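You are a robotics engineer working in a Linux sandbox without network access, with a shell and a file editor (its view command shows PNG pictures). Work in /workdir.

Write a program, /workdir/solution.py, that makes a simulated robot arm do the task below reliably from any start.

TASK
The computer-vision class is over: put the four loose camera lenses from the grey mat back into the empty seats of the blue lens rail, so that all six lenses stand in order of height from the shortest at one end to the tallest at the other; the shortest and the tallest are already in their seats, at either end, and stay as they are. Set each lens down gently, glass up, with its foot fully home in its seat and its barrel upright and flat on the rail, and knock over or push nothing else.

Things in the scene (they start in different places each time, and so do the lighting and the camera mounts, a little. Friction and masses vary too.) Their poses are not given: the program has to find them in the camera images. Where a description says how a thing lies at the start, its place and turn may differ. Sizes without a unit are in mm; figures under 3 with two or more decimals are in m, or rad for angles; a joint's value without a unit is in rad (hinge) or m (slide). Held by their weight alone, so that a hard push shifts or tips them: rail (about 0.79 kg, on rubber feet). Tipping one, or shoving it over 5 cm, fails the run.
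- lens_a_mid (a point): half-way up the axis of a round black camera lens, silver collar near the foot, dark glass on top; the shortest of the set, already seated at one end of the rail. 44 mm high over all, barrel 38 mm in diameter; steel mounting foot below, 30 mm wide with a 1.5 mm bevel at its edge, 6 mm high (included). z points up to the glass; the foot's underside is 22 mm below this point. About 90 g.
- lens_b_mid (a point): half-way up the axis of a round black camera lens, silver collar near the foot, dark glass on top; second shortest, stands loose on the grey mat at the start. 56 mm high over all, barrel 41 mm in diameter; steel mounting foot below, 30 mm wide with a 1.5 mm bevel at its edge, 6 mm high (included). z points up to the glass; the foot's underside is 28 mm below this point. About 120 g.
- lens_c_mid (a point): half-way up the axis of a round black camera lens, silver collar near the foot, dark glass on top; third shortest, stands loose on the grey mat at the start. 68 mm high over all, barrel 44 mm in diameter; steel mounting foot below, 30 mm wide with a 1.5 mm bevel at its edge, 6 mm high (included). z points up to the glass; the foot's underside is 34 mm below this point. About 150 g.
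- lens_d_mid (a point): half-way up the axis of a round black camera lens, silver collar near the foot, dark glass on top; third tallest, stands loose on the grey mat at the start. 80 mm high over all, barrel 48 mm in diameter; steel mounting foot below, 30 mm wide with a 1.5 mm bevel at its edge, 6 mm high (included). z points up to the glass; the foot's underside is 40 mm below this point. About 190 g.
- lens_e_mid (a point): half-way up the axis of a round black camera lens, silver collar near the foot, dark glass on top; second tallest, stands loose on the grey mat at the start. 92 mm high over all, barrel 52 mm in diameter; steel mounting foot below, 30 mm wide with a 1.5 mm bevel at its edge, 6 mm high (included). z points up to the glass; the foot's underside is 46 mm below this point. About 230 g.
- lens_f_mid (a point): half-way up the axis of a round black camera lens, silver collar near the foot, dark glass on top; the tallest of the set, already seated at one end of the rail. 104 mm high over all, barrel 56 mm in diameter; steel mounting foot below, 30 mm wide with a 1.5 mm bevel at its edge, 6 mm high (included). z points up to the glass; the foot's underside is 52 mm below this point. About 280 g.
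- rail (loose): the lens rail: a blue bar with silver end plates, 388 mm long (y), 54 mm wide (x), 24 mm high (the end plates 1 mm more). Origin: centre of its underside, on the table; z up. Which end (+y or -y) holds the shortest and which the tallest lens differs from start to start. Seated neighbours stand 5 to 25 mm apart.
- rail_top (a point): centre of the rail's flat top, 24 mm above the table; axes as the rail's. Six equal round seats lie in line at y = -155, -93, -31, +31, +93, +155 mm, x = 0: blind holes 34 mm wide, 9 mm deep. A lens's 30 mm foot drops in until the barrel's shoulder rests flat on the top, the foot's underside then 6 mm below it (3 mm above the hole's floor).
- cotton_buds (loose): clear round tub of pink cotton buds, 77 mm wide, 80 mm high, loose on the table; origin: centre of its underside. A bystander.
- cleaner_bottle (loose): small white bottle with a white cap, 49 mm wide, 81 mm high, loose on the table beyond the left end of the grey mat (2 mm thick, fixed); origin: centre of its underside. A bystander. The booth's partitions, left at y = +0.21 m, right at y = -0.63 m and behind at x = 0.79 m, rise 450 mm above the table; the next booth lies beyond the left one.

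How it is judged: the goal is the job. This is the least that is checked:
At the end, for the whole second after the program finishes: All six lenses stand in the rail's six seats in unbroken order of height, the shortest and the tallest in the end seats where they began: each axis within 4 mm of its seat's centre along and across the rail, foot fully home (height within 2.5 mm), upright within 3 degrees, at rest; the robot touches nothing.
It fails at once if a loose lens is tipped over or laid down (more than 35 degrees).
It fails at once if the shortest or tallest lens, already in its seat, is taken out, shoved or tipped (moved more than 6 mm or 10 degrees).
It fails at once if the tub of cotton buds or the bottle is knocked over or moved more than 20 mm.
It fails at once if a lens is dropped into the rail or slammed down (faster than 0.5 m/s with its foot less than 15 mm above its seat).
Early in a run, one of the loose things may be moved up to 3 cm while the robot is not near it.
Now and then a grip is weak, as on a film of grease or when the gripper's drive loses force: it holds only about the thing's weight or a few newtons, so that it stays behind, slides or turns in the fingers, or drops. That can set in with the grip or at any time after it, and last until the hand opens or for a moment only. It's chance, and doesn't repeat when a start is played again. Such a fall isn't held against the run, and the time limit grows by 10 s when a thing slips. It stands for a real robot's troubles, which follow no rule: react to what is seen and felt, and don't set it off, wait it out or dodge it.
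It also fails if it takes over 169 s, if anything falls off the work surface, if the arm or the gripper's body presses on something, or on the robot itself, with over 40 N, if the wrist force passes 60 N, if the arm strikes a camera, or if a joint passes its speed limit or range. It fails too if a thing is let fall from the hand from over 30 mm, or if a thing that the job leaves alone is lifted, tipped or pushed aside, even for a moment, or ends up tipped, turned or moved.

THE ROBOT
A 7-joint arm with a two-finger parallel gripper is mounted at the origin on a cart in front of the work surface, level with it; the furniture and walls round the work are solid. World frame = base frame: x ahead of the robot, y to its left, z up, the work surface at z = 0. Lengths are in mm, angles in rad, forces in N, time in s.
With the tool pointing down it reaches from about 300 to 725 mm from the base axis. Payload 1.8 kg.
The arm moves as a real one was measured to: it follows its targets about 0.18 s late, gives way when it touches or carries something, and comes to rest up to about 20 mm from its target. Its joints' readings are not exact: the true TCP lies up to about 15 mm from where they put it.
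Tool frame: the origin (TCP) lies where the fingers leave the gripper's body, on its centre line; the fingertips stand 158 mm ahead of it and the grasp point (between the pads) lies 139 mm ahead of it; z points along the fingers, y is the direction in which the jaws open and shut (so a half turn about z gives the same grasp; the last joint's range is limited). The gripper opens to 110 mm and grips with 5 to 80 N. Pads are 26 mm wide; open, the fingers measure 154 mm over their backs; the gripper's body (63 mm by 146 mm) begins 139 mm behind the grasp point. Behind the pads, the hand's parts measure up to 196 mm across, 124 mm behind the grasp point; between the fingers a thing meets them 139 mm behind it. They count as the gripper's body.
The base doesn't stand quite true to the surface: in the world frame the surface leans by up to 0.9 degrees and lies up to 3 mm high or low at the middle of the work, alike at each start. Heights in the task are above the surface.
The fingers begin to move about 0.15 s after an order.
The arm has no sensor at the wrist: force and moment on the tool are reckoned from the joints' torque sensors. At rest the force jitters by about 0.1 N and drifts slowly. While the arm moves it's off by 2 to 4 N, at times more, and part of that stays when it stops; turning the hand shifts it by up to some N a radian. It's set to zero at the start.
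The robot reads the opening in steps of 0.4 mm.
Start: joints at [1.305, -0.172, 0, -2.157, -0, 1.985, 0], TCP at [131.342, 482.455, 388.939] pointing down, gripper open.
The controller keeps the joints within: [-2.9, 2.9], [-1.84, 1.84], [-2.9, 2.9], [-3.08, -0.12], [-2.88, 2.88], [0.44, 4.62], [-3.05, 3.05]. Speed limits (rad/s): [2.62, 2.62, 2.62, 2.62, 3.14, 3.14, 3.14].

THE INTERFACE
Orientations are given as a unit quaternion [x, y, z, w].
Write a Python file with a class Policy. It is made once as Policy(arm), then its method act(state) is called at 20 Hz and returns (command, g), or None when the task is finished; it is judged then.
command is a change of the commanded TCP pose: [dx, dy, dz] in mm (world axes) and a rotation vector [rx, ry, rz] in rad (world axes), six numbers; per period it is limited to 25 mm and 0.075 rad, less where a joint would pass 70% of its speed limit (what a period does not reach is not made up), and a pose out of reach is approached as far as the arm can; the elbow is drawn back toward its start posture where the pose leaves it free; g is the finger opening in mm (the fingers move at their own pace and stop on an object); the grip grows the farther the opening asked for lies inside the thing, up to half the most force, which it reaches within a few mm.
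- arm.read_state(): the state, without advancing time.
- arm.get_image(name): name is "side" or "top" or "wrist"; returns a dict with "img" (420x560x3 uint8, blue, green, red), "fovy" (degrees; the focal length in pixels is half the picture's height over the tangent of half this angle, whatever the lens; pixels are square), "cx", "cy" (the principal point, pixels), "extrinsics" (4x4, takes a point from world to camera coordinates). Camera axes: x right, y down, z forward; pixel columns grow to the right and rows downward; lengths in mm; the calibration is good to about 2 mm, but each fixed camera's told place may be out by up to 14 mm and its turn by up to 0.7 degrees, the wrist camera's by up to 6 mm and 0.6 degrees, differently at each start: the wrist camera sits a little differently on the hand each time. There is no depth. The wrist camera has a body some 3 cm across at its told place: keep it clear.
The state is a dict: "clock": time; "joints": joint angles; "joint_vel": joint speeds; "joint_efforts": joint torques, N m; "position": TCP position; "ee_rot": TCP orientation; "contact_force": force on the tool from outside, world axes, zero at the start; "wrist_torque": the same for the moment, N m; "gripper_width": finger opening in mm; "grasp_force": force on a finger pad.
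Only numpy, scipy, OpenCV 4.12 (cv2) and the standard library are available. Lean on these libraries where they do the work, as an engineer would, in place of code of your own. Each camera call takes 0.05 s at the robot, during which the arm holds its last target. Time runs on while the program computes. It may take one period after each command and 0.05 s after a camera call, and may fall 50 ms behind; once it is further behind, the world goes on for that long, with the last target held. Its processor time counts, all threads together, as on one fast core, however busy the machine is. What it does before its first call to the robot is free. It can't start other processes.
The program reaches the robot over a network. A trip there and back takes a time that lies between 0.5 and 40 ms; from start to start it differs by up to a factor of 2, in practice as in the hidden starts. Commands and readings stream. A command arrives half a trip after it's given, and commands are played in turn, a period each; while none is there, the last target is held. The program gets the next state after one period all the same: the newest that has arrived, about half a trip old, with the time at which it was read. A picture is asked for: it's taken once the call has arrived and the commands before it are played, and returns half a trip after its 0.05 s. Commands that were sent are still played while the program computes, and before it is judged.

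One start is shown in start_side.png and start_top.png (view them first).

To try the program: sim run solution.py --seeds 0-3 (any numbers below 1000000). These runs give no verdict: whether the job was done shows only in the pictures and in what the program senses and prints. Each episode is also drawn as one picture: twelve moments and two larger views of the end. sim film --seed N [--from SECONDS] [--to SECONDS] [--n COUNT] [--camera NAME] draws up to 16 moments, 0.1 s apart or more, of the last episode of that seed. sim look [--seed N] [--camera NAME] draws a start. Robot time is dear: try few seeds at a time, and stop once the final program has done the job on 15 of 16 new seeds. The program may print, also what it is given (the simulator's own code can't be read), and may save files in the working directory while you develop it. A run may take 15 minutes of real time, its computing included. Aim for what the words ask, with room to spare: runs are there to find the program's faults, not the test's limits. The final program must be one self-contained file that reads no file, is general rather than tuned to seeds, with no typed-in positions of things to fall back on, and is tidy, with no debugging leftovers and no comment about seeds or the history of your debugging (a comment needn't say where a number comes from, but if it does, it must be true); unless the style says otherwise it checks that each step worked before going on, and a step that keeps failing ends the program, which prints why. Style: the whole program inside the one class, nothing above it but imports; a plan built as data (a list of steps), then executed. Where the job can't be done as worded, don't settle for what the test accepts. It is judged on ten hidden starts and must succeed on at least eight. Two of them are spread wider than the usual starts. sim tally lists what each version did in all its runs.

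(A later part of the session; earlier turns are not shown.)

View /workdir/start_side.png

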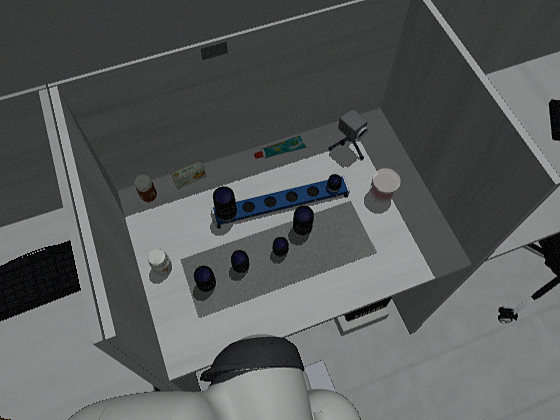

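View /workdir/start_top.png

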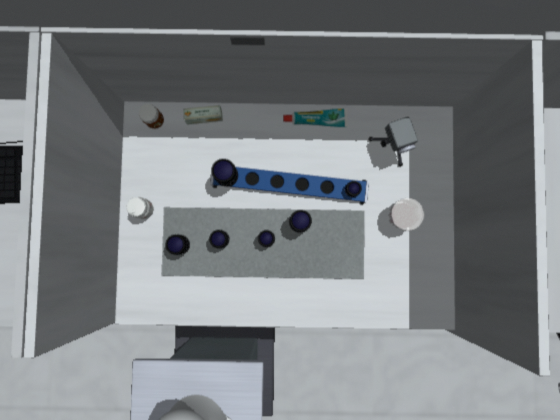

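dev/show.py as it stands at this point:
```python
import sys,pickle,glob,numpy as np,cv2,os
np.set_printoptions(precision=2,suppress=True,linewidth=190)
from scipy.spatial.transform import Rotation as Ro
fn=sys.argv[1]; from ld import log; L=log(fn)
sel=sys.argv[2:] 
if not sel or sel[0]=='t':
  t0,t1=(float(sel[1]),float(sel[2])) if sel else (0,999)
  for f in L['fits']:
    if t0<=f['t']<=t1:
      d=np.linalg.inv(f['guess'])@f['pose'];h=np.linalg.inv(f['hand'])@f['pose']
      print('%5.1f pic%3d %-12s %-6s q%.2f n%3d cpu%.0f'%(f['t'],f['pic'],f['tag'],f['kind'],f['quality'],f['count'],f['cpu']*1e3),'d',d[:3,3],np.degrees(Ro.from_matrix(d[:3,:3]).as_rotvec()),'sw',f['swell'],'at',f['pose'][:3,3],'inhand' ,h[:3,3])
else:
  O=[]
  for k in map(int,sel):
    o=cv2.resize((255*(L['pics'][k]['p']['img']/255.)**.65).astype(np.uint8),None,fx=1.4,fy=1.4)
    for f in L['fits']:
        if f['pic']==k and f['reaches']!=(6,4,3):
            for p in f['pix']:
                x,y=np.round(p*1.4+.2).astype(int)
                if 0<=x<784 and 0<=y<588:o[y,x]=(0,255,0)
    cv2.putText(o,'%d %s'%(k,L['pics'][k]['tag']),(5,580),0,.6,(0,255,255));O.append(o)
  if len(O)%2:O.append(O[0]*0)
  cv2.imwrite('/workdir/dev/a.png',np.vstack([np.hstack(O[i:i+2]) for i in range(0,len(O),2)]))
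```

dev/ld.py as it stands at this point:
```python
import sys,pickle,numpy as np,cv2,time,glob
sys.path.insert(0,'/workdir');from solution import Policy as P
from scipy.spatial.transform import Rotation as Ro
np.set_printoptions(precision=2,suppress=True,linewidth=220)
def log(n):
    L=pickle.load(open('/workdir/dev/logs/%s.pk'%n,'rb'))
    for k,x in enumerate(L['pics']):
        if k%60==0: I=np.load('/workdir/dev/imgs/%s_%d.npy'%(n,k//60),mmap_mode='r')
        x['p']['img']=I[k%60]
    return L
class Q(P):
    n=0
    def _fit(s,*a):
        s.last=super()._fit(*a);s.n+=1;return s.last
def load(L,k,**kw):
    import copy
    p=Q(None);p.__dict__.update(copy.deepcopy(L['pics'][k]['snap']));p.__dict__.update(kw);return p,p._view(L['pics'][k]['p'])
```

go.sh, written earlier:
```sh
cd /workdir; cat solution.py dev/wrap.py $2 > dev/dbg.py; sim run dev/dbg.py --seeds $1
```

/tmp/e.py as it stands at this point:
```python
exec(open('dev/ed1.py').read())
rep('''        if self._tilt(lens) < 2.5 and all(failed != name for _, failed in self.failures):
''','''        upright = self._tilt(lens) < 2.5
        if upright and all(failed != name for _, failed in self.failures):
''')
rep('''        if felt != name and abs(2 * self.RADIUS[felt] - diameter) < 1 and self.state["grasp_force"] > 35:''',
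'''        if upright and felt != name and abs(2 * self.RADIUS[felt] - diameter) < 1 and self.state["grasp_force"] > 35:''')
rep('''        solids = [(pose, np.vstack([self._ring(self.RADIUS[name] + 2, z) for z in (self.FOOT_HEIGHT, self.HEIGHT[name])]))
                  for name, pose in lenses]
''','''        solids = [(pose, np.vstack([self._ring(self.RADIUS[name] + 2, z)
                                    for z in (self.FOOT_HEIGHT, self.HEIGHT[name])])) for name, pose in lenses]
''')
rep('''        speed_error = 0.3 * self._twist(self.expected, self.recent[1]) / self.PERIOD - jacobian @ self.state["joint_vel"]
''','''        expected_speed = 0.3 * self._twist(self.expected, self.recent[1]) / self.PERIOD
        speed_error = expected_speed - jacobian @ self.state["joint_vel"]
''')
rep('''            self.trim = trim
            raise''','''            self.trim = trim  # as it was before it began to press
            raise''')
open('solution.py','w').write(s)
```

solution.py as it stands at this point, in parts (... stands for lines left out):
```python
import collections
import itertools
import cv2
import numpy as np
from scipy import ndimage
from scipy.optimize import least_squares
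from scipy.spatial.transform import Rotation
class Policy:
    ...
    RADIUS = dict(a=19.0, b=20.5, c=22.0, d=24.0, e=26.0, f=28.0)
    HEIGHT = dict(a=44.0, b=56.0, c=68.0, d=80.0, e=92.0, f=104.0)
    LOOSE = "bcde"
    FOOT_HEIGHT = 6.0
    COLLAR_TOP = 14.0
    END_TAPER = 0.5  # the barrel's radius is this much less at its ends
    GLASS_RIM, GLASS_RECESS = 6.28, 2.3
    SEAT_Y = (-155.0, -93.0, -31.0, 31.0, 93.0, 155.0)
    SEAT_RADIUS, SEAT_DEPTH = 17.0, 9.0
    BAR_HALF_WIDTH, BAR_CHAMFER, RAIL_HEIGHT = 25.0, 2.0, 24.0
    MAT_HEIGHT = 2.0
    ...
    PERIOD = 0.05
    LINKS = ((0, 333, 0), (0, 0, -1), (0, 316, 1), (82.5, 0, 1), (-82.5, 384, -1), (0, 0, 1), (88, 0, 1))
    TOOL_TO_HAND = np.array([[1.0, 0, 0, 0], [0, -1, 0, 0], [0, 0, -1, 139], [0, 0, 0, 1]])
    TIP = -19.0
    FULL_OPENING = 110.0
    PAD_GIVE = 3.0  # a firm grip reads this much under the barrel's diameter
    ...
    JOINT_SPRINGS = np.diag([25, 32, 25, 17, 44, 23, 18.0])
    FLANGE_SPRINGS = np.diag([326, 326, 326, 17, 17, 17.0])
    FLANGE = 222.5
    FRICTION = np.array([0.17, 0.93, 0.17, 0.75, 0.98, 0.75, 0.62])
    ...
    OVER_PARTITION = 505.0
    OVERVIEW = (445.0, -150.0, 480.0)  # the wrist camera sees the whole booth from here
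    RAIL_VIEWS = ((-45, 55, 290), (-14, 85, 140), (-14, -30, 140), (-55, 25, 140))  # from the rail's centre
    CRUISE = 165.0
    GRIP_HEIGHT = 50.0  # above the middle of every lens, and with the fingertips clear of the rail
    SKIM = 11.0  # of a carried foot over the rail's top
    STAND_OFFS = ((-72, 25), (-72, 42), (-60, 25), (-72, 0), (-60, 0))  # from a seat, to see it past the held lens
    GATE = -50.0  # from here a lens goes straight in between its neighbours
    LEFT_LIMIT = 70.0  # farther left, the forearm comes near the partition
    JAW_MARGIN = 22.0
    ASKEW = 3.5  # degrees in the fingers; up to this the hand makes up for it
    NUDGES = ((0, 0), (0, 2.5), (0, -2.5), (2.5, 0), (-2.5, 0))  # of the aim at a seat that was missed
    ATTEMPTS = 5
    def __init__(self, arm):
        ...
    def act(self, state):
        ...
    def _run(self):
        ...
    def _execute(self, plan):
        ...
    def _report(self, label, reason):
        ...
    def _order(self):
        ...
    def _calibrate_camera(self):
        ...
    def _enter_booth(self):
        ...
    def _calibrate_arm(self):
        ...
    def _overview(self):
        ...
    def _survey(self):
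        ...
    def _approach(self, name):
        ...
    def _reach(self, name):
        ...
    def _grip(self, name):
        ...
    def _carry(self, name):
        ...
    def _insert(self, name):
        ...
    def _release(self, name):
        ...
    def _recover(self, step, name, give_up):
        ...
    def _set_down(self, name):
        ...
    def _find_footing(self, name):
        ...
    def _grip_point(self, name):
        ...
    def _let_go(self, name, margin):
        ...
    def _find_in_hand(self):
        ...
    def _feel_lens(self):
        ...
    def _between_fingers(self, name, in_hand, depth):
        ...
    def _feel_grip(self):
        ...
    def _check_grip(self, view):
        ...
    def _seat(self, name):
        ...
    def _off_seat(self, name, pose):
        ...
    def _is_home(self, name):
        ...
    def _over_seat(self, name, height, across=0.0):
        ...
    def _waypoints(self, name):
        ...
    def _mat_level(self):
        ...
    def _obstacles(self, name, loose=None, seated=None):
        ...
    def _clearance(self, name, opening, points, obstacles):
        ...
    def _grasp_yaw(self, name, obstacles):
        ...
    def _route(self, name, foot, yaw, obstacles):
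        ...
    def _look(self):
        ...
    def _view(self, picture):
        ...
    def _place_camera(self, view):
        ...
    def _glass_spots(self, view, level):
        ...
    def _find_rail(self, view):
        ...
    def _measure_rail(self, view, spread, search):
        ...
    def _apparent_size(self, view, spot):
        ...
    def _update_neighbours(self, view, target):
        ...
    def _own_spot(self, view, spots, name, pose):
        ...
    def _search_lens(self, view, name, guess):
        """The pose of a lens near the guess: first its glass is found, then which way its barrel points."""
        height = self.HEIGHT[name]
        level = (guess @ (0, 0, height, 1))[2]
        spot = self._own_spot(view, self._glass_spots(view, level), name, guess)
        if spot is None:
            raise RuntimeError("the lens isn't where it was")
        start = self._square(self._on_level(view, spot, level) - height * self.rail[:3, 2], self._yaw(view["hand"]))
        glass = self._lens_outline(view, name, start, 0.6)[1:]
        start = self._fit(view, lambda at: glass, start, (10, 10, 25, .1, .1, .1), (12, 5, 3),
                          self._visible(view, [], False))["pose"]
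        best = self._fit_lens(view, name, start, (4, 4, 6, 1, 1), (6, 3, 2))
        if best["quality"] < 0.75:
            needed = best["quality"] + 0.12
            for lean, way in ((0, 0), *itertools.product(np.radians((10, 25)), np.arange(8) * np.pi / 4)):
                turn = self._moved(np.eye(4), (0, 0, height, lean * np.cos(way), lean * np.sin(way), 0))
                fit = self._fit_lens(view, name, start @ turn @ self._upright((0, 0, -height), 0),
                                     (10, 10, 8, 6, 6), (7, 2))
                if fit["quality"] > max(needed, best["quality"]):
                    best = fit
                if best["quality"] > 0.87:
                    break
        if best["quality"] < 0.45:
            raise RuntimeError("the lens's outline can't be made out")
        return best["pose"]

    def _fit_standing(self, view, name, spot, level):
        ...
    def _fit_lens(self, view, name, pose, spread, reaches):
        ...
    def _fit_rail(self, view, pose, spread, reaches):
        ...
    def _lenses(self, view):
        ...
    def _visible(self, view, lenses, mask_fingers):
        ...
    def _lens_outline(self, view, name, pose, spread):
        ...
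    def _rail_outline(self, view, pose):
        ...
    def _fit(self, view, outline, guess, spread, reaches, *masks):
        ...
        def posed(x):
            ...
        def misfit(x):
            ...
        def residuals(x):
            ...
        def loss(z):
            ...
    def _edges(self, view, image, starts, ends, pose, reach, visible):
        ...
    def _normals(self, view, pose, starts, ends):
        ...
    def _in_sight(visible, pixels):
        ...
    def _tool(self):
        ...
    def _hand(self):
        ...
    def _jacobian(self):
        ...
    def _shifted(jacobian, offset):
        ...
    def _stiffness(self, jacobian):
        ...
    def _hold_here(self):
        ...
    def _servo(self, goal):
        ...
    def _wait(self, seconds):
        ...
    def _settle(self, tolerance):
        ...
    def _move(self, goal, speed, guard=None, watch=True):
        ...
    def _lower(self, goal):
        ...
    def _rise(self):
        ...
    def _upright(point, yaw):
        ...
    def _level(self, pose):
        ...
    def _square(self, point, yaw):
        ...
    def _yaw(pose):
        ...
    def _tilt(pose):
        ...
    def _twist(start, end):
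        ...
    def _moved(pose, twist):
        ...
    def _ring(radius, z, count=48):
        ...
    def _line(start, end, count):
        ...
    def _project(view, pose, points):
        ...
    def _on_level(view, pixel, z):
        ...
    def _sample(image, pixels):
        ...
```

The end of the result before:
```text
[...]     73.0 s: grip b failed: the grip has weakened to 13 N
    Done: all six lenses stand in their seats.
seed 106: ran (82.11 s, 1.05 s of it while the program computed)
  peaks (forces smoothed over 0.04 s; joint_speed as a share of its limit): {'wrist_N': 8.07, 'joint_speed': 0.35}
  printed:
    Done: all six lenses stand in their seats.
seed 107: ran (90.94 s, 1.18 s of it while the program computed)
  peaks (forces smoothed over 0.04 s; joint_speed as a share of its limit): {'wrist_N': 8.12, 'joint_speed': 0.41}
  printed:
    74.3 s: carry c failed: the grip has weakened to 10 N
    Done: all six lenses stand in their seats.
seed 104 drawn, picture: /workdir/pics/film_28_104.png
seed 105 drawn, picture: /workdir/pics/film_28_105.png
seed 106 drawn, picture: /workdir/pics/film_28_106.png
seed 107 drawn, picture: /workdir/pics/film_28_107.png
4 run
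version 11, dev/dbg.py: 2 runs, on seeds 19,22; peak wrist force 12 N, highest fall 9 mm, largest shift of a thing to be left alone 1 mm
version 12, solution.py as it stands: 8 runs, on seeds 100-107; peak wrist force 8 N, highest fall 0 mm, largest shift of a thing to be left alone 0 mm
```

```bash
cd /workdir && sim film --seed 104 --from 52 --to 63 --n 8 --camera wrist
```

View /workdir/pics/film_28_104.png

```text
picture: /workdir/pics/part_4_104.png
```

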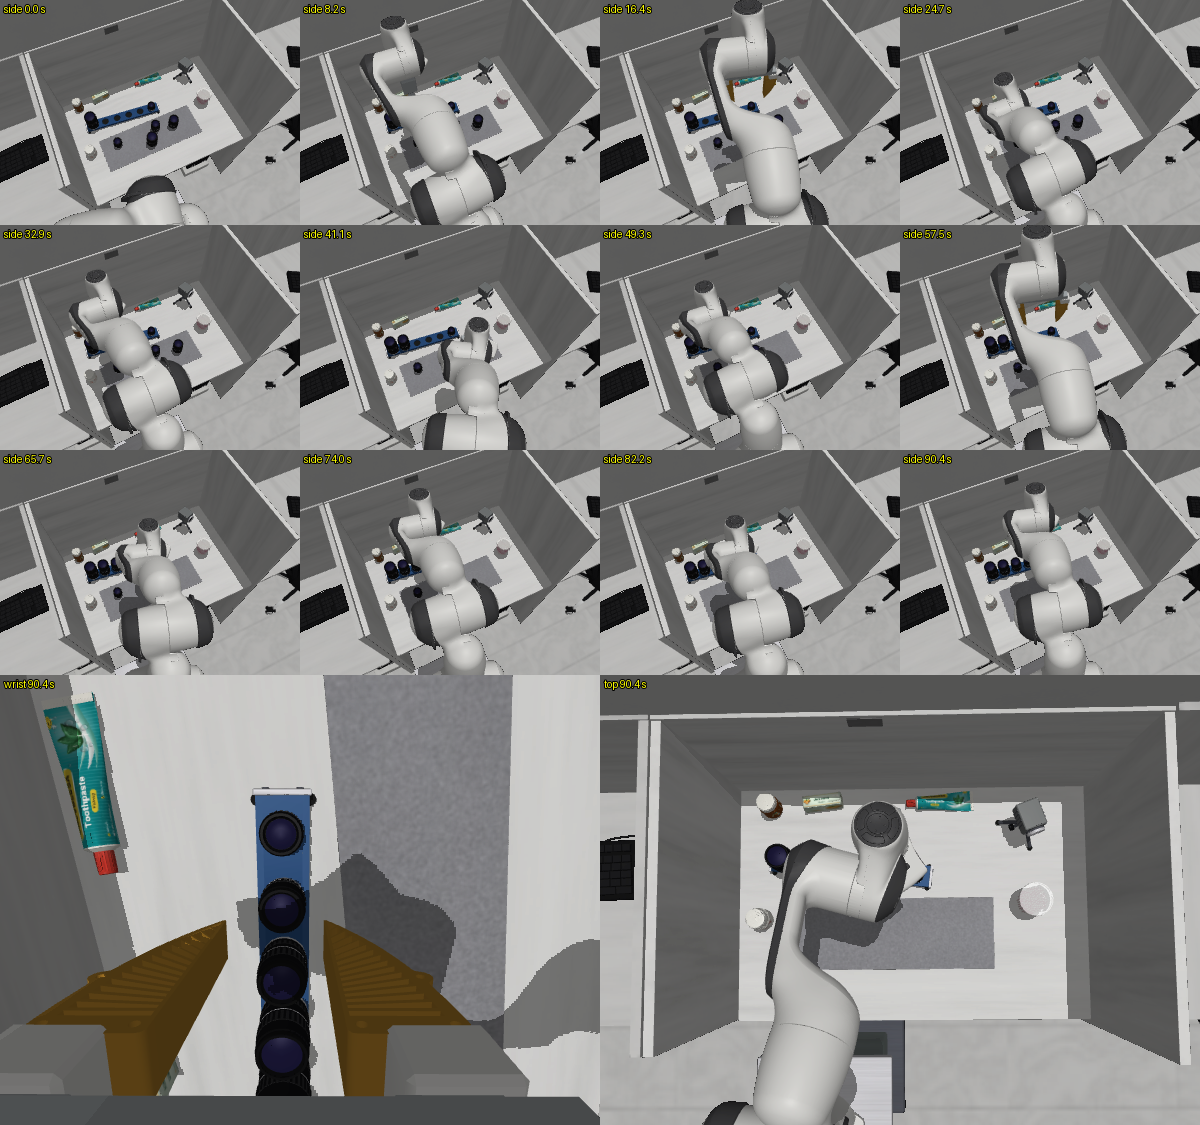

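View /workdir/pics/part_4_104.png

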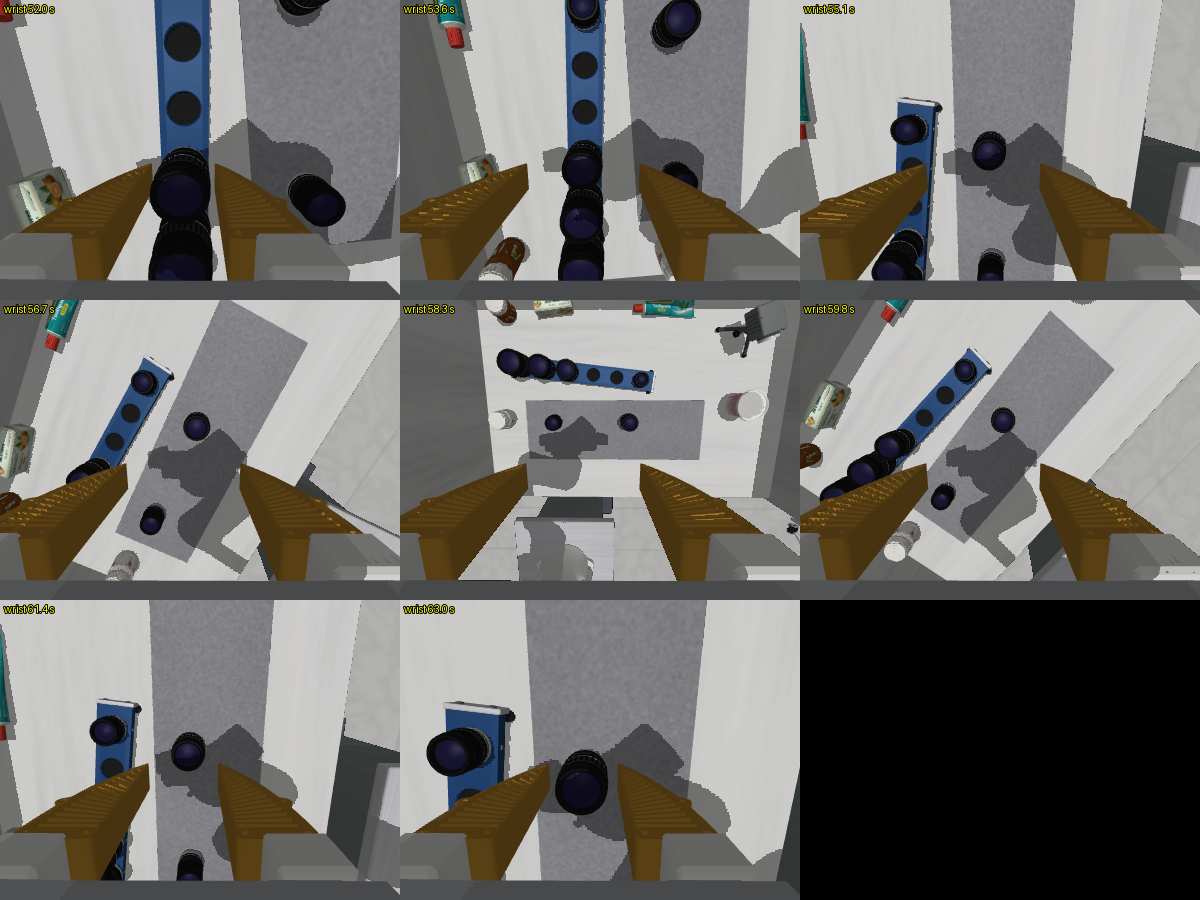

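```bash
cd /workdir && bash dev/go.sh 104; id=$(sh dev/last); python3 dev/show.py $id t 17 95 | grep -E "glass" | cut -c1-150
```

```text
seed 104: ran (86.2 s, 1.46 s of it while the program computed)
  peaks (forces smoothed over 0.04 s; joint_speed as a share of its limit): {'wrist_N': 6.89, 'joint_speed': 0.39}
  printed:
    order ['e', 'd', 'c', 'b'] rail [596.05 -72.32  20.18] dq [-0.13 -0.9  -2.51 -3.9  15.38 -6.65 -6.83] sizes [-2.81 -1.53 -0.24  1.11  1.68  2.9 ]
    31.2 e low: foot [-0.03  0.11 -1.41] Fmax [2.55 1.84 5.02] | seen [-0.03  0.11 -1.41] up [-0.01  0.04] w -2.9 | free [0.17 0.6  0.26] tilt 0.4 q 0.98
    51.9 d low: foot [ 0.06 -0.04 -0.67] Fmax [1.38 2.44 7.88] | seen [ 0.06 -0.04 -0.67] up [0.02 0.1 ] w -3.4 | free [ 0.01  0.75 -0.51] tilt 0.4 q 0.97
    67.2 c low: foot [-0.03 -0.03 -0.38] Fmax [1.66 1.89 7.46] | seen [-0.03 -0.03 -0.38] up [-0.07  0.01] w -3.6 | free [-0.04  0.97 -0.84] tilt 0.4 q 0.93
    83.2 b low: foot [ 0.09  0.24 -1.73] Fmax [1.49 1.38 7.32] | seen [ 0.09  0.24 -1.73] up [-0.12  0.02] w -4.0 | free [-0.16  1.09  0.08] tilt 0.7 q 0.83
    Done: all six lenses stand in their seats.
    log /workdir/dev/logs/2272207.pk
seed 104 drawn, picture: /workdir/pics/film_29_104.png
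1 run
 17.9 pic  7 approach e   glass  q1.00 n 72 cpu12 d [-3.45 -0.66  0.77] [-0.  0. -0.] sw [-0.] at [ 406.12 -148.49   -2.92] inhand [   0.27    2.14 -1
 19.7 pic  8 grip e       glass  q0.97 n 72 cpu20 d [-2.89  0.61 -0.12] [-0.01 -0.   -0.  ] sw [-0.] at [ 405.89 -149.07   -3.33] inhand [ -0.04   0.9
 20.9 pic  9 grip e       glass  q0.96 n 72 cpu16 d [-2.21  0.51  0.08] [-0.01 -0.    0.  ] sw [-0.] at [ 405.55 -149.37   -3.08] inhand [ -0.18  -0.1
 31.7 pic 38 release e    glass  q1.00 n 72 cpu16 d [-3.34  2.88  0.07] [-0.01 -0.    0.  ] sw [-0.] at [607.19  20.97  12.46] inhand [  0.31  -2.45 -
 35.4 pic 39 approach d   glass  q0.97 n 72 cpu16 d [-3.57 -0.63 -1.55] [-0. -0.  0.] sw [-0.] at [ 439.28 -308.13   -3.09] inhand [   3.06   -0.83 -1
 37.1 pic 40 grip d       glass  q0.96 n 72 cpu12 d [-1.32  0.43  1.77] [-0. -0. -0.] sw [-0.] at [ 439.15 -308.84   -1.44] inhand [  0.96   0.81 -50.
 38.1 pic 41 grip d       glass  q0.93 n 72 cpu12 d [-2.01  0.45 -0.68] [-0.  0.  0.] sw [-0.] at [ 439.39 -308.98   -1.67] inhand [ -0.33  -0.2  -51.
 52.4 pic 83 release d    glass  q0.99 n 72 cpu16 d [-2.96  2.57 -0.59] [-0. -0. -0.] sw [-0.] at [599.19 -40.83  12.81] inhand [ -0.26  -0.4  -51.9 ]
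 55.2 pic 84 approach c   glass  q0.99 n 72 cpu24 d [-3.63 -0.06 -0.41] [ 0.  0. -0.] sw [-0.] at [ 467.76 -196.92   -3.61] inhand [   0.77   -0.15 -1
 56.9 pic 85 grip c       glass  q0.99 n 72 cpu16 d [-1.39  0.46  1.59] [ 0. -0. -0.] sw [-0.] at [ 467.34 -197.57   -3.02] inhand [  0.43   0.72 -50.
 58.1 pic 86 grip c       glass  q0.99 n 72 cpu16 d [-1.94  0.6   0.37] [0. 0. 0.] sw [0.] at [ 468.08 -198.16   -2.44] inhand [  0.42  -0.16 -50.76]
 67.7 pic110 release c    glass  q1.00 n 72 cpu12 d [-2.36  1.92 -1.08] [ 0. -0.  0.] sw [-0.] at [ 591.55 -102.15   12.97] inhand [  0.18  -0.22 -51.
 70.3 pic111 approach b   glass  q0.65 n 72 cpu56 d [ -6.76   0.85 -16.59] [-0. -0.  0.] sw [-0.] at [468.98  11.07 -21.41] inhand [  -4.91    1.69 -1
 72.1 pic112 grip b       glass  q0.99 n 72 cpu16 d [ 0.19 -0.33  5.75] [-0.  0. -0.] sw [0.] at [467.53   6.94  -3.93] inhand [  1.14   0.33 -46.49]
 73.7 pic113 grip b       glass  q1.00 n 72 cpu20 d [-1.79  0.93 -0.93] [-0. -0. -0.] sw [-0.] at [467.29   6.97  -4.74] inhand [ -0.12   0.02 -51.29]
 83.8 pic138 release b    glass  q0.96 n 72 cpu28 d [-1.74  1.39  0.07] [-0. -0.  0.] sw [-0.] at [ 583.61 -164.08   13.44] inhand [ -0.06  -0.06 -51.
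```

```bash
cd /workdir/dev && python3 show.py 2272207 t 70 70.5 | cut -c1-170; cat > t11.py <<'E'
from ld import *
L=log(2272207)
p,v=load(L,111)
c=p._project(v,p.loose['b'],[[0,0,56]])[0].astype(int)
sl=np.s_[c[1]-50:c[1]+50,c[0]-50:c[0]+50]
a=(255*(L['pics'][111]['p']['img'][sl]/255.)**.5).astype(np.uint8)
g=np.clip(128+v['glass'][sl]*200,0,255).astype(np.uint8)
a=cv2.resize(a,None,fx=6,fy=6,interpolation=0);g=cv2.cvtColor(cv2.resize(g,None,fx=6,fy=6,interpolation=0),8)
f=[f for f in L['fits'] if f['pic']==111 and f['kind']=='glass'][0]
for q in f['pix']: cv2.circle(g,tuple(((q-c+50+.5)*6).astype(int)),1,(0,255,0))
for q in p._project(v,f['guess'],p._ring(20.5-6.28,53.7)): cv2.circle(g,tuple(((q-c+50+.5)*6).astype(int)),1,(0,0,255))
cv2.imwrite('a.png',np.hstack([a,g]))
E
python3 t11.py
```

View /workdir/dev/a.png

```text
 70.3 pic111 approach b   rim    q0.98 n 56 cpu28 d [-0.65  0.83  0.64] [-0.13 -0.11 -0.  ] sw [ 0.   -0.78 -0.01] at [595.15 -71.39  20.69] inhand [  77.5   127.84 -140.
 70.3 pic111 approach b   glass  q0.65 n 72 cpu56 d [ -6.76   0.85 -16.59] [-0. -0.  0.] sw [-0.] at [468.98  11.07 -21.41] inhand [  -4.91    1.69 -182.52]
 70.3 pic111 approach b   barrel q0.96 n148 cpu32 d [ 2.96 -1.42 11.74] [-0.6  -0.56  0.  ] sw [0.05 0.02] at [467.54   8.11  -9.67] inhand [  -1.95    0.23 -170.78]
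```

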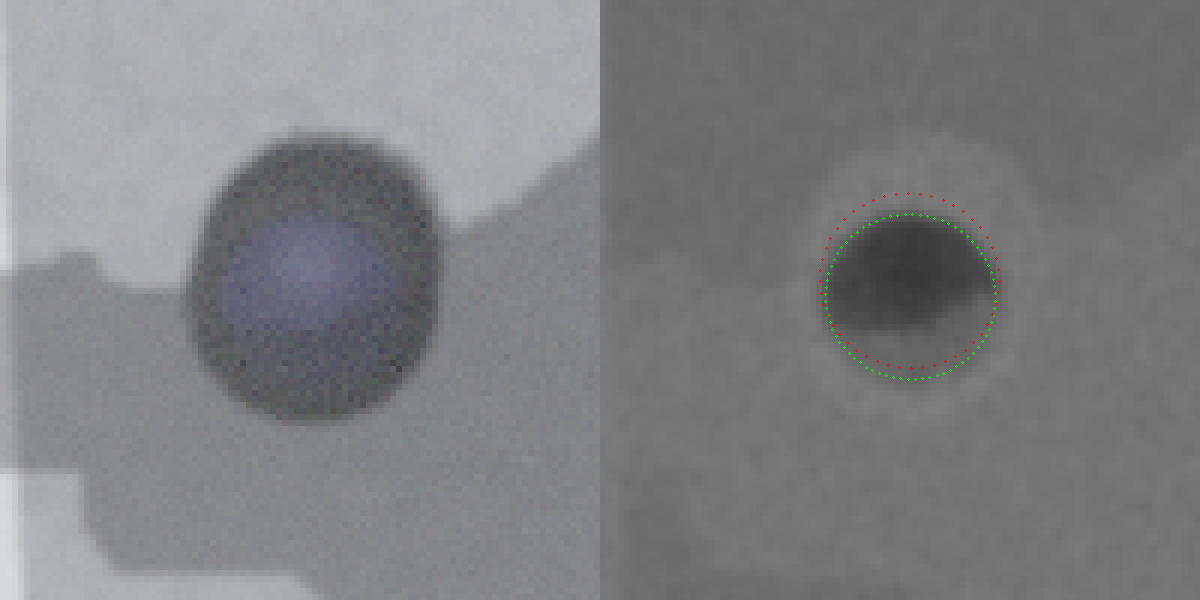

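```bash
cd /workdir && cp solution.py dev/v12.py && cat > /tmp/e.py <<'E'
exec(open('dev/ed1.py').read())
rep('''        start = self._fit(view, lambda at: glass, start, (10, 10, 25, .1, .1, .1), (12, 5, 3),
                          self._visible(view, [], False))["pose"]
        best = self._fit_lens(view, name, start, (4, 4, 6, 1, 1), (6, 3, 2))
        if best["quality"] < 0.75:
''','''        by_glass = self._fit(view, lambda at: glass, start, (10, 10, 25, .1, .1, .1), (12, 5, 3),
                             self._visible(view, [], False))
        best = self._fit_lens(view, name, by_glass["pose"], (4, 4, 6, 1, 1), (6, 3, 2))
        if by_glass["quality"] > 0.8:
            start = by_glass["pose"]
        else:
            # A shadow across the glass makes it seem smaller and farther than it is.
            by_level = self._fit_lens(view, name, start, (8, 8, 5, 1, 1), (10, 5, 3, 2))
            best = max(by_level, best, key=lambda fit: fit["quality"])
            start = best["pose"]
        if best["quality"] < 0.75:
''')
open('solution.py','w').write(s)
E
python3 /tmp/e.py; cd dev; cat > t12.py <<'E'
from ld import *
import v12,copy,os
for fn in sorted(glob.glob('logs/*.pk'))[-15:]:
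    n=fn[5:-3]
    try: L=log(n)
    except Exception as e: continue
    for f in L['fits']:
        if f['kind']=='glass' and f['quality']<=.8:
            k=f['pic'];name=f['tag'].split()[1][0];p,v=load(L,k);o=[]
            g=v['hand']@p.in_hand if p.held else p.loose.get(name)
            if g is None: continue
            for F in (v12.Policy._search_lens,P._search_lens):
                try:
                    r=F(p,v,name,g);h=np.linalg.inv(v['hand'])@r
                    o.append('%s t%4.1f q%.2f'%(h[:3,3].round(1),p._tilt(h),p._fit_lens(v,name,r,(.1,.1,.1,.1,.1),(2,))['quality']))
                except RuntimeError as e:o.append('FAIL')
            print(n,k,f['tag'],'gq%.2f'%f['quality'],*o,sep=' | ')
E
python3 t12.py
```

```text
2227931 | 7 | approach e | gq0.75 | [   4.     0.2 -172.3] t 0.6 q0.89 | [   4.2    0.1 -171.8] t 0.6 q0.89
2228248 | 99 | grip b | gq0.79 | [ -0.4  -0.7 -50.5] t 0.5 q0.78 | [ -0.4  -0.7 -50.5] t 0.5 q0.78
2237496 | 163 | approach b | gq0.79 | [   1.8   -1.5 -166.9] t 0.3 q0.91 | [   1.9   -1.5 -166.3] t 0.3 q0.91
2239324 | 184 | set_down b/low | gq0.75 | [ -0.   10.2 -61.5] t16.1 q0.88 | [ -0.6   9.5 -62.2] t15.3 q0.88
2239324 | 186 | grip b | gq0.47 | [ -1.5  17.3 -54.9] t26.0 q0.87 | [  1.5  19.9 -50.5] t29.3 q0.94
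2239324 | 188 | set_down b | gq0.49 | [ -0.4  18.  -52.6] t27.1 q0.89 | [ -0.5  17.9 -52.8] t27.0 q0.89
2245374 | 179 | grip b | gq0.74 | [ -1.5   4.9 -75.8] t 4.5 q0.79 | [ -1.5   4.8 -76. ] t 4.5 q0.79
2245374 | 180 | grip b | gq0.39 | [ -22.3   14.3 -127.1] t 8.7 q0.68 | [-10.  -21.5 -78. ] t42.9 q0.59
2251476 | 39 | find_footing e | gq0.31 | [  0.3   1.1 -69.8] t 1.3 q0.99 | [  0.2   1.1 -69.8] t 1.3 q0.99
2251476 | 163 | grip b | gq0.72 | [ -4.2  -6.7 -62.2] t12.7 q0.88 | [ -4.2  -6.7 -62.2] t12.7 q0.89
2251476 | 183 | release b | gq0.53 | [ -2.   -3.9 -60.4] t16.1 q0.87 | [ -1.3  -4.4 -58.8] t16.6 q0.86
2251476 | 185 | grip b | gq0.64 | [  2.8  -8.2 -49. ] t10.9 q0.89 | [  2.9  -8.9 -48.6] t11.6 q0.84
2251476 | 205 | release b | gq0.42 | [  2.9  -0.1 -63.8] t20.8 q0.72 | [ 10.8  -6.3 -48.2] t25.9 q0.84
2251476 | 207 | grip b | gq0.64 | [  8.  -10.7 -42.4] t15.0 q0.82 | [  8.6  -9.7 -41.9] t14.3 q0.81
2251476 | 208 | grip b | gq0.57 | [  8.1  -4.8 -49. ] t12.4 q0.78 | [  8.4  -3.1 -49.1] t11.3 q0.79
2251476 | 212 | find_footing b | gq0.78 | [  9.5  -1.7 -51.6] t10.0 q0.91 | [  9.7  -1.9 -51.2] t10.1 q0.91
2251476 | 214 | find_footing b/low | gq0.36 | [  9.4  -2.6 -55.2] t23.1 q0.83 | [ 17.2  -3.3 -43.8] t27.3 q0.84
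2251476 | 215 | grip b | gq0.47 | [  8.1  -2.6 -57.4] t22.4 q0.76 | [ 16.6  -4.  -44.7] t27.0 q0.85
2251476 | 216 | grip b | gq0.49 | [ 21.8   2.3 -38.5] t20.1 q0.81 | [-42.1   8.  -16.1] t60.5 q0.93
2251476 | 226 | find_footing b | gq0.38 | [ 17.4   0.6 -44.7] t17.1 q0.79 | [ 23.4   0.8 -36.9] t21.1 q0.88
Traceback (most recent call last):
  File "/workdir/dev/t12.py", line 9, in <module>
    k=f['pic'];name=f['tag'].split()[1][0];p,v=load(L,k);o=[]
                    ~~~~~~~~~~~~~~~~^^^
IndexError: list index out of range
```

```bash
cd /workdir && sed -i 's/                if fit\["quality"\] > max(needed, best\["quality"\]):/                if fit["quality"] > max(needed, best["quality"]) and self._tilt(fit["pose"]) < 35:/' solution.py && cd dev && cat > t13.py <<'E'
from ld import *
import v12
rng=np.random.default_rng(0);R=[];C=[]
for n in (2272207,2233913,2229602,2227931):
    L=log(n)
    for f in L['fits']:
        if f['kind']=='glass' and f['tag'].split()[0] in('approach','grip','release') and len(f['tag'].split())>1:
            k=f['pic'];name=f['tag'].split()[1][0];p,v=load(L,k)
            g=p.loose[name];ref=p._search_lens(v,name,g)
            if n==2272207 and k==111: print('real',(np.linalg.inv(v['hand'])@ref)[:3,3])
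            c=p._project(v,ref,[[0,0,p.HEIGHT[name]]])[0]
            for rep in range(2):
                a=rng.uniform(0,6.28);yy,xx=np.mgrid[:420,:560]
                d=(xx-c[0])*np.cos(a)+(yy-c[1])*np.sin(a)-rng.uniform(-8,8)
                m=1-.6*np.clip(d/1.5+.5,0,1)
                pic=dict(L['pics'][k]['p']);pic['img']=np.clip(pic['img']*m[...,None]+rng.normal(0,1.5,(420,560,3))*(1-m[...,None]),0,255).astype(np.uint8)
                w=p._view(pic);o=[]
                for F in (v12.Policy._search_lens,P._search_lens):
                    try: e=np.linalg.inv(ref)@F(p,w,name,g);o+=[np.hypot(*e[:2,3]),e[2,3],p._tilt(e)]
                    except RuntimeError:o+=[99,99,99]
                R.append(o)
                if max(map(abs,o))>3.5: print(n,k,f['tag'],np.array(o))
                if 'release' not in f['tag'] and p.state['gripper_width']<2*p.RADIUS[name]:
                    p.held=name;p.in_hand=np.linalg.inv(v['hand'])@ref
                    try:p._check_grip(w);C.append(1)
                    except RuntimeError as e:C.append(0)
                    p.held=None
R=abs(np.array(R));print(len(R),np.percentile(R,[50,90,99],axis=0),np.mean(C),len(C))
E
python3 t13.py
```

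```text
2272207 84 approach c [  5.76 -21.09   0.8    0.26   0.77   0.08]
real [  -0.77   -0.01 -166.62]
2272207 111 approach b [  26.3  -112.7     1.41    0.36    1.18    0.1 ]
2272207 111 approach b [ 2.39 -8.09  0.46  0.15  0.71  0.04]
2229602 149 release b [ 24.09 -15.68  18.7    0.1    0.31   0.06]
2227931 100 approach b [  5.07 -18.85   0.46   0.9    2.37   0.39]
2227931 102 grip b [  6.92 -13.94  14.68   0.05   0.21   0.05]
2227931 136 release b [33.02  7.85 37.15  3.21  2.48  2.96]
136 [[ 0.13  0.22  0.08  0.12  0.21  0.08]
 [ 0.36  1.13  0.24  0.3   0.79  0.22]
 [25.53 20.3  17.29  0.81  2.44  0.53]] 0.9444444444444444 36
```

```bash
cd /workdir && awk 'length>120' solution.py; md5sum solution.py; sim run solution.py --seeds 200-203 | grep -v drawn;  sim run solution.py --seeds 204-207 | grep -v drawn; sim tally | tail -1
```

```text
b775a67f59c84666c9ef2e216d6aa04e  solution.py
seed 200: ran (83.33 s, 1.24 s of it while the program computed)
  peaks (forces smoothed over 0.04 s; joint_speed as a share of its limit): {'wrist_N': 6.77, 'joint_speed': 0.37}
  printed:
    Done: all six lenses stand in their seats.
seed 201: ran (79.63 s, 0.98 s of it while the program computed)
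  peaks (forces smoothed over 0.04 s; joint_speed as a share of its limit): {'wrist_N': 6.28, 'joint_speed': 0.35}
  printed:
    Done: all six lenses stand in their seats.
seed 202: ran (80.63 s, 1.09 s of it while the program computed)
  peaks (forces smoothed over 0.04 s; joint_speed as a share of its limit): {'wrist_N': 7.57, 'joint_speed': 0.38}
  printed:
    20.2 s: grip d failed: the grip has weakened to 23 N
    Done: all six lenses stand in their seats.
seed 203: ran (97.0 s, 1.31 s of it while the program computed)
  peaks (forces smoothed over 0.04 s; joint_speed as a share of its limit): {'wrist_N': 5.81, 'joint_speed': 0.36}
  printed:
    29.1 s: insert e failed: the lens slipped in the fingers
    39.4 s: carry d failed: the grip has weakened to 25 N
    Done: all six lenses stand in their seats.
4 run
seed 204: ran (80.86 s, 1.22 s of it while the program computed)
  peaks (forces smoothed over 0.04 s; joint_speed as a share of its limit): {'wrist_N': 6.71, 'joint_speed': 0.41}
  printed:
    Done: all six lenses stand in their seats.
seed 205: ran (87.97 s, 0.91 s of it while the program computed)
  peaks (forces smoothed over 0.04 s; joint_speed as a share of its limit): {'wrist_N': 6.75, 'joint_speed': 0.38}
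  printed:
    39.3 s: grip d failed: the grip has weakened to 26 N
    Done: all six lenses stand in their seats.
seed 206: ran (75.81 s, 0.88 s of it while the program computed)
  peaks (forces smoothed over 0.04 s; joint_speed as a share of its limit): {'wrist_N': 7.22, 'joint_speed': 0.37}
  printed:
    Done: all six lenses stand in their seats.
seed 207: ran (90.87 s, 0.87 s of it while the program computed)
  peaks (forces smoothed over 0.04 s; joint_speed as a share of its limit): {'wrist_N': 6.35, 'joint_speed': 0.38}
  printed:
    20.0 s: grip e failed: the grip has weakened to 5 N
    Done: all six lenses stand in their seats.
4 run
version 14, solution.py as it stands: 8 runs, on seeds 200-207; peak wrist force 8 N, highest fall 0 mm, largest shift of a thing to be left alone 0 mm
```

```bash
cd /workdir && sim run solution.py --seeds 208-211 | grep -v drawn;  sim run solution.py --seeds 212-215 | grep -v drawn; sim tally | tail -8; python3 - <<'E'
import cv2,glob,numpy as np
T=[]
for s in range(200,216):
    im=cv2.imread(glob.glob('/workdir/pics/film_*_%d.png'%s)[0]);t=im[675:,:600]
    t=cv2.resize(t[60:450,160:420],(260,390));cv2.putText(t,str(s),(4,18),0,.6,(0,0,255),2);T.append((255*(t/255.)**.7).astype(np.uint8))
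T+= [T[0]*0]*2
cv2.imwrite('/workdir/dev/a.png',np.vstack([np.hstack(T[i:i+6]) for i in (0,6,12)]))
E
```

View /workdir/dev/a.png

```text
seed 208: ran (80.06 s, 0.88 s of it while the program computed)
  peaks (forces smoothed over 0.04 s; joint_speed as a share of its limit): {'wrist_N': 6.26, 'joint_speed': 0.4}
  printed:
    Done: all six lenses stand in their seats.
seed 209: ran (84.96 s, 1.47 s of it while the program computed)
  peaks (forces smoothed over 0.04 s; joint_speed as a share of its limit): {'wrist_N': 5.76, 'joint_speed': 0.38}
  printed:
    Done: all six lenses stand in their seats.
seed 210: ran (98.77 s, 1.4 s of it while the program computed)
  peaks (forces smoothed over 0.04 s; joint_speed as a share of its limit): {'wrist_N': 5.74, 'joint_speed': 0.4}
  printed:
    24.4 s: insert e failed: the grip has weakened to 19 N
    31.6 s: carry e failed: the grip has weakened to 18 N
    Done: all six lenses stand in their seats.
seed 211: ran (82.44 s, 1.26 s of it while the program computed)
  peaks (forces smoothed over 0.04 s; joint_speed as a share of its limit): {'wrist_N': 7.69, 'joint_speed': 0.37}
  printed:
    34.8 s: carry d failed: the grip has weakened to 23 N
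    Done: all six lenses stand in their seats.
4 run
seed 212: ran (87.87 s, 1.17 s of it while the program computed)
  peaks (forces smoothed over 0.04 s; joint_speed as a share of its limit): {'wrist_N': 6.79, 'joint_speed': 0.4}
  printed:
    70.1 s: grip b failed: the grip has weakened to 16 N
    Done: all six lenses stand in their seats.
seed 213: ran (80.38 s, 1.04 s of it while the program computed)
  peaks (forces smoothed over 0.04 s; joint_speed as a share of its limit): {'wrist_N': 6.52, 'joint_speed': 0.39}
  printed:
    Done: all six lenses stand in their seats.
seed 214: ran (81.78 s, 0.94 s of it while the program computed)
  peaks (forces smoothed over 0.04 s; joint_speed as a share of its limit): {'wrist_N': 6.68, 'joint_speed': 0.4}
  printed:
    Done: all six lenses stand in their seats.
seed 215: ran (81.77 s, 0.91 s of it while the program computed)
  peaks (forces smoothed over 0.04 s; joint_speed as a share of its limit): {'wrist_N': 6.69, 'joint_speed': 0.39}
  printed:
    20.3 s: grip e failed: the grip has weakened to 8 N
    Done: all six lenses stand in their seats.
4 run
version 7, dev/dbg.py: 2 runs, on seeds 17-18; peak wrist force 6 N, highest fall 0 mm, largest shift of a thing to be left alone 0 mm
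version 8, dev/dbg.py: 2 runs, on seeds 19-20; peak wrist force 20 N, highest fall 23 mm, largest shift of a thing to be left alone 47 mm
version 9, dev/dbg.py: 1 runs, on seeds 19; peak wrist force 20 N, highest fall 13 mm, largest shift of a thing to be left alone 0 mm
version 10, dev/dbg.py: 2 runs, on seeds 19,22; peak wrist force 22 N, highest fall 1 mm, largest shift of a thing to be left alone 3 mm
version 11, dev/dbg.py: 2 runs, on seeds 19,22; peak wrist force 12 N, highest fall 9 mm, largest shift of a thing to be left alone 1 mm
version 12, solution.py: 8 runs, on seeds 100-107; peak wrist force 8 N, highest fall 0 mm, largest shift of a thing to be left alone 0 mm
version 13, dev/dbg.py: 1 runs, on seeds 104; peak wrist force 7 N, highest fall 0 mm, largest shift of a thing to be left alone 0 mm
version 14, solution.py as it stands: 16 runs, on seeds 200-215; peak wrist force 8 N, highest fall 0 mm, largest shift of a thing to be left alone 0 mm
```

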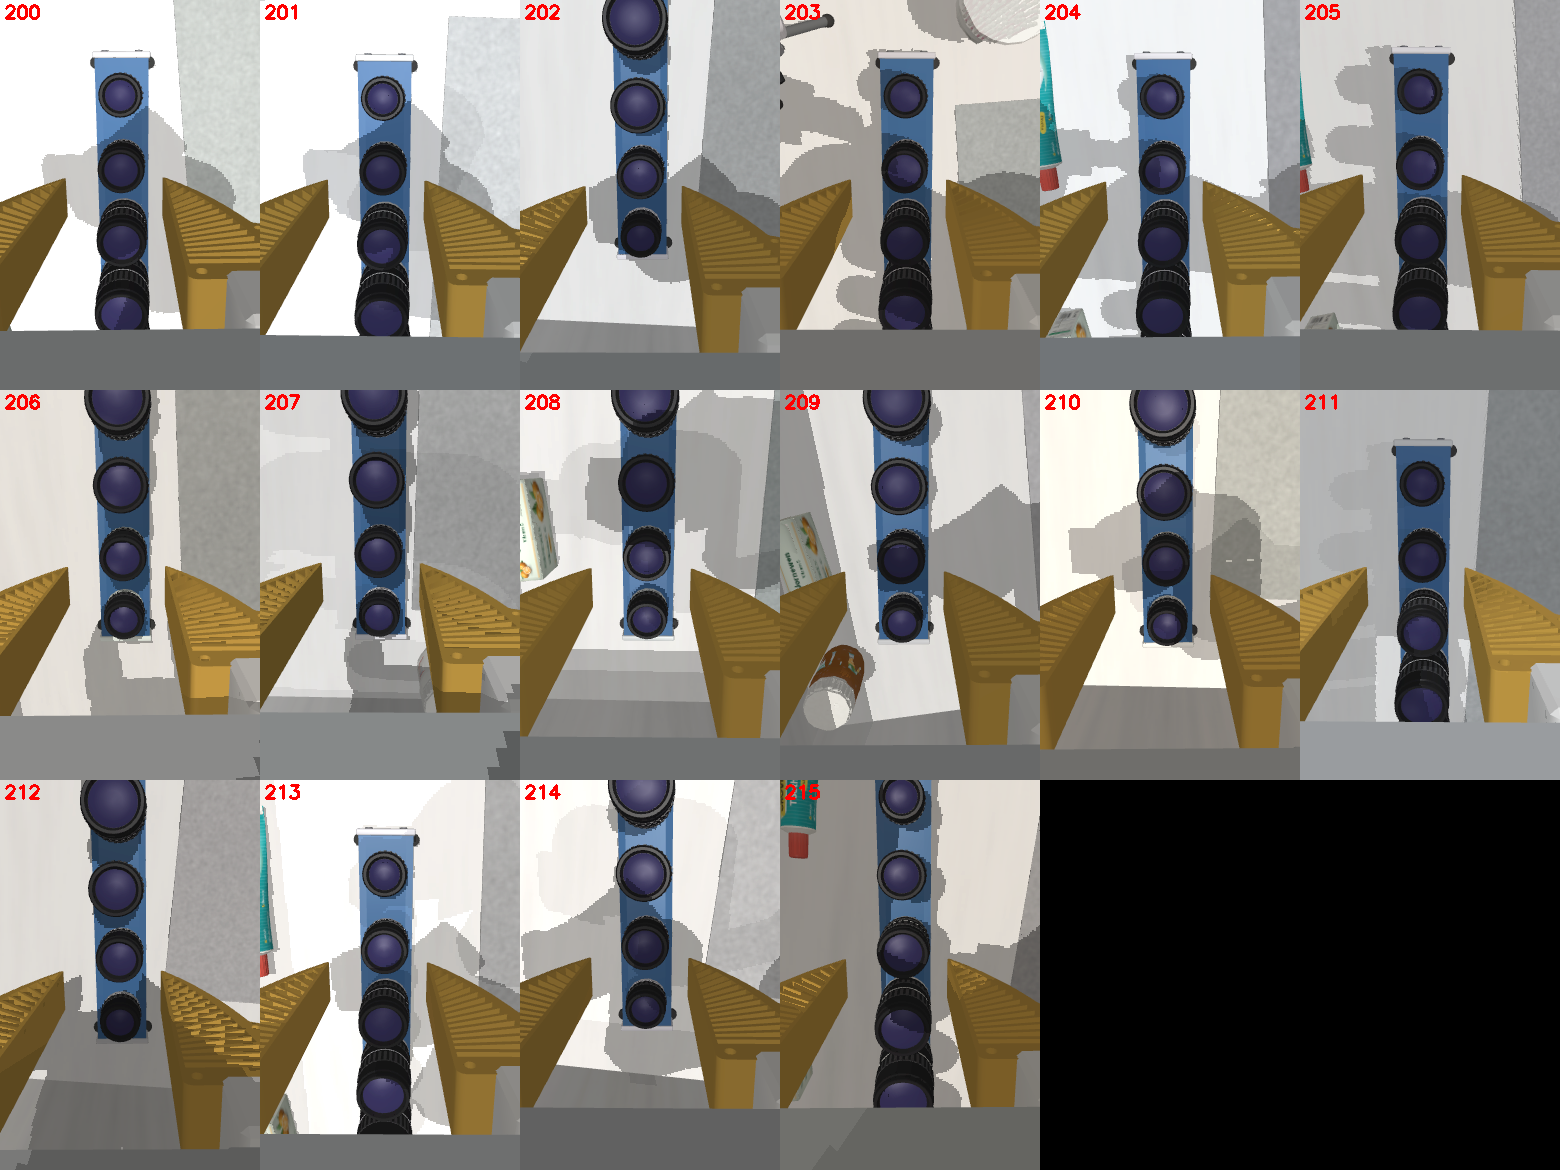

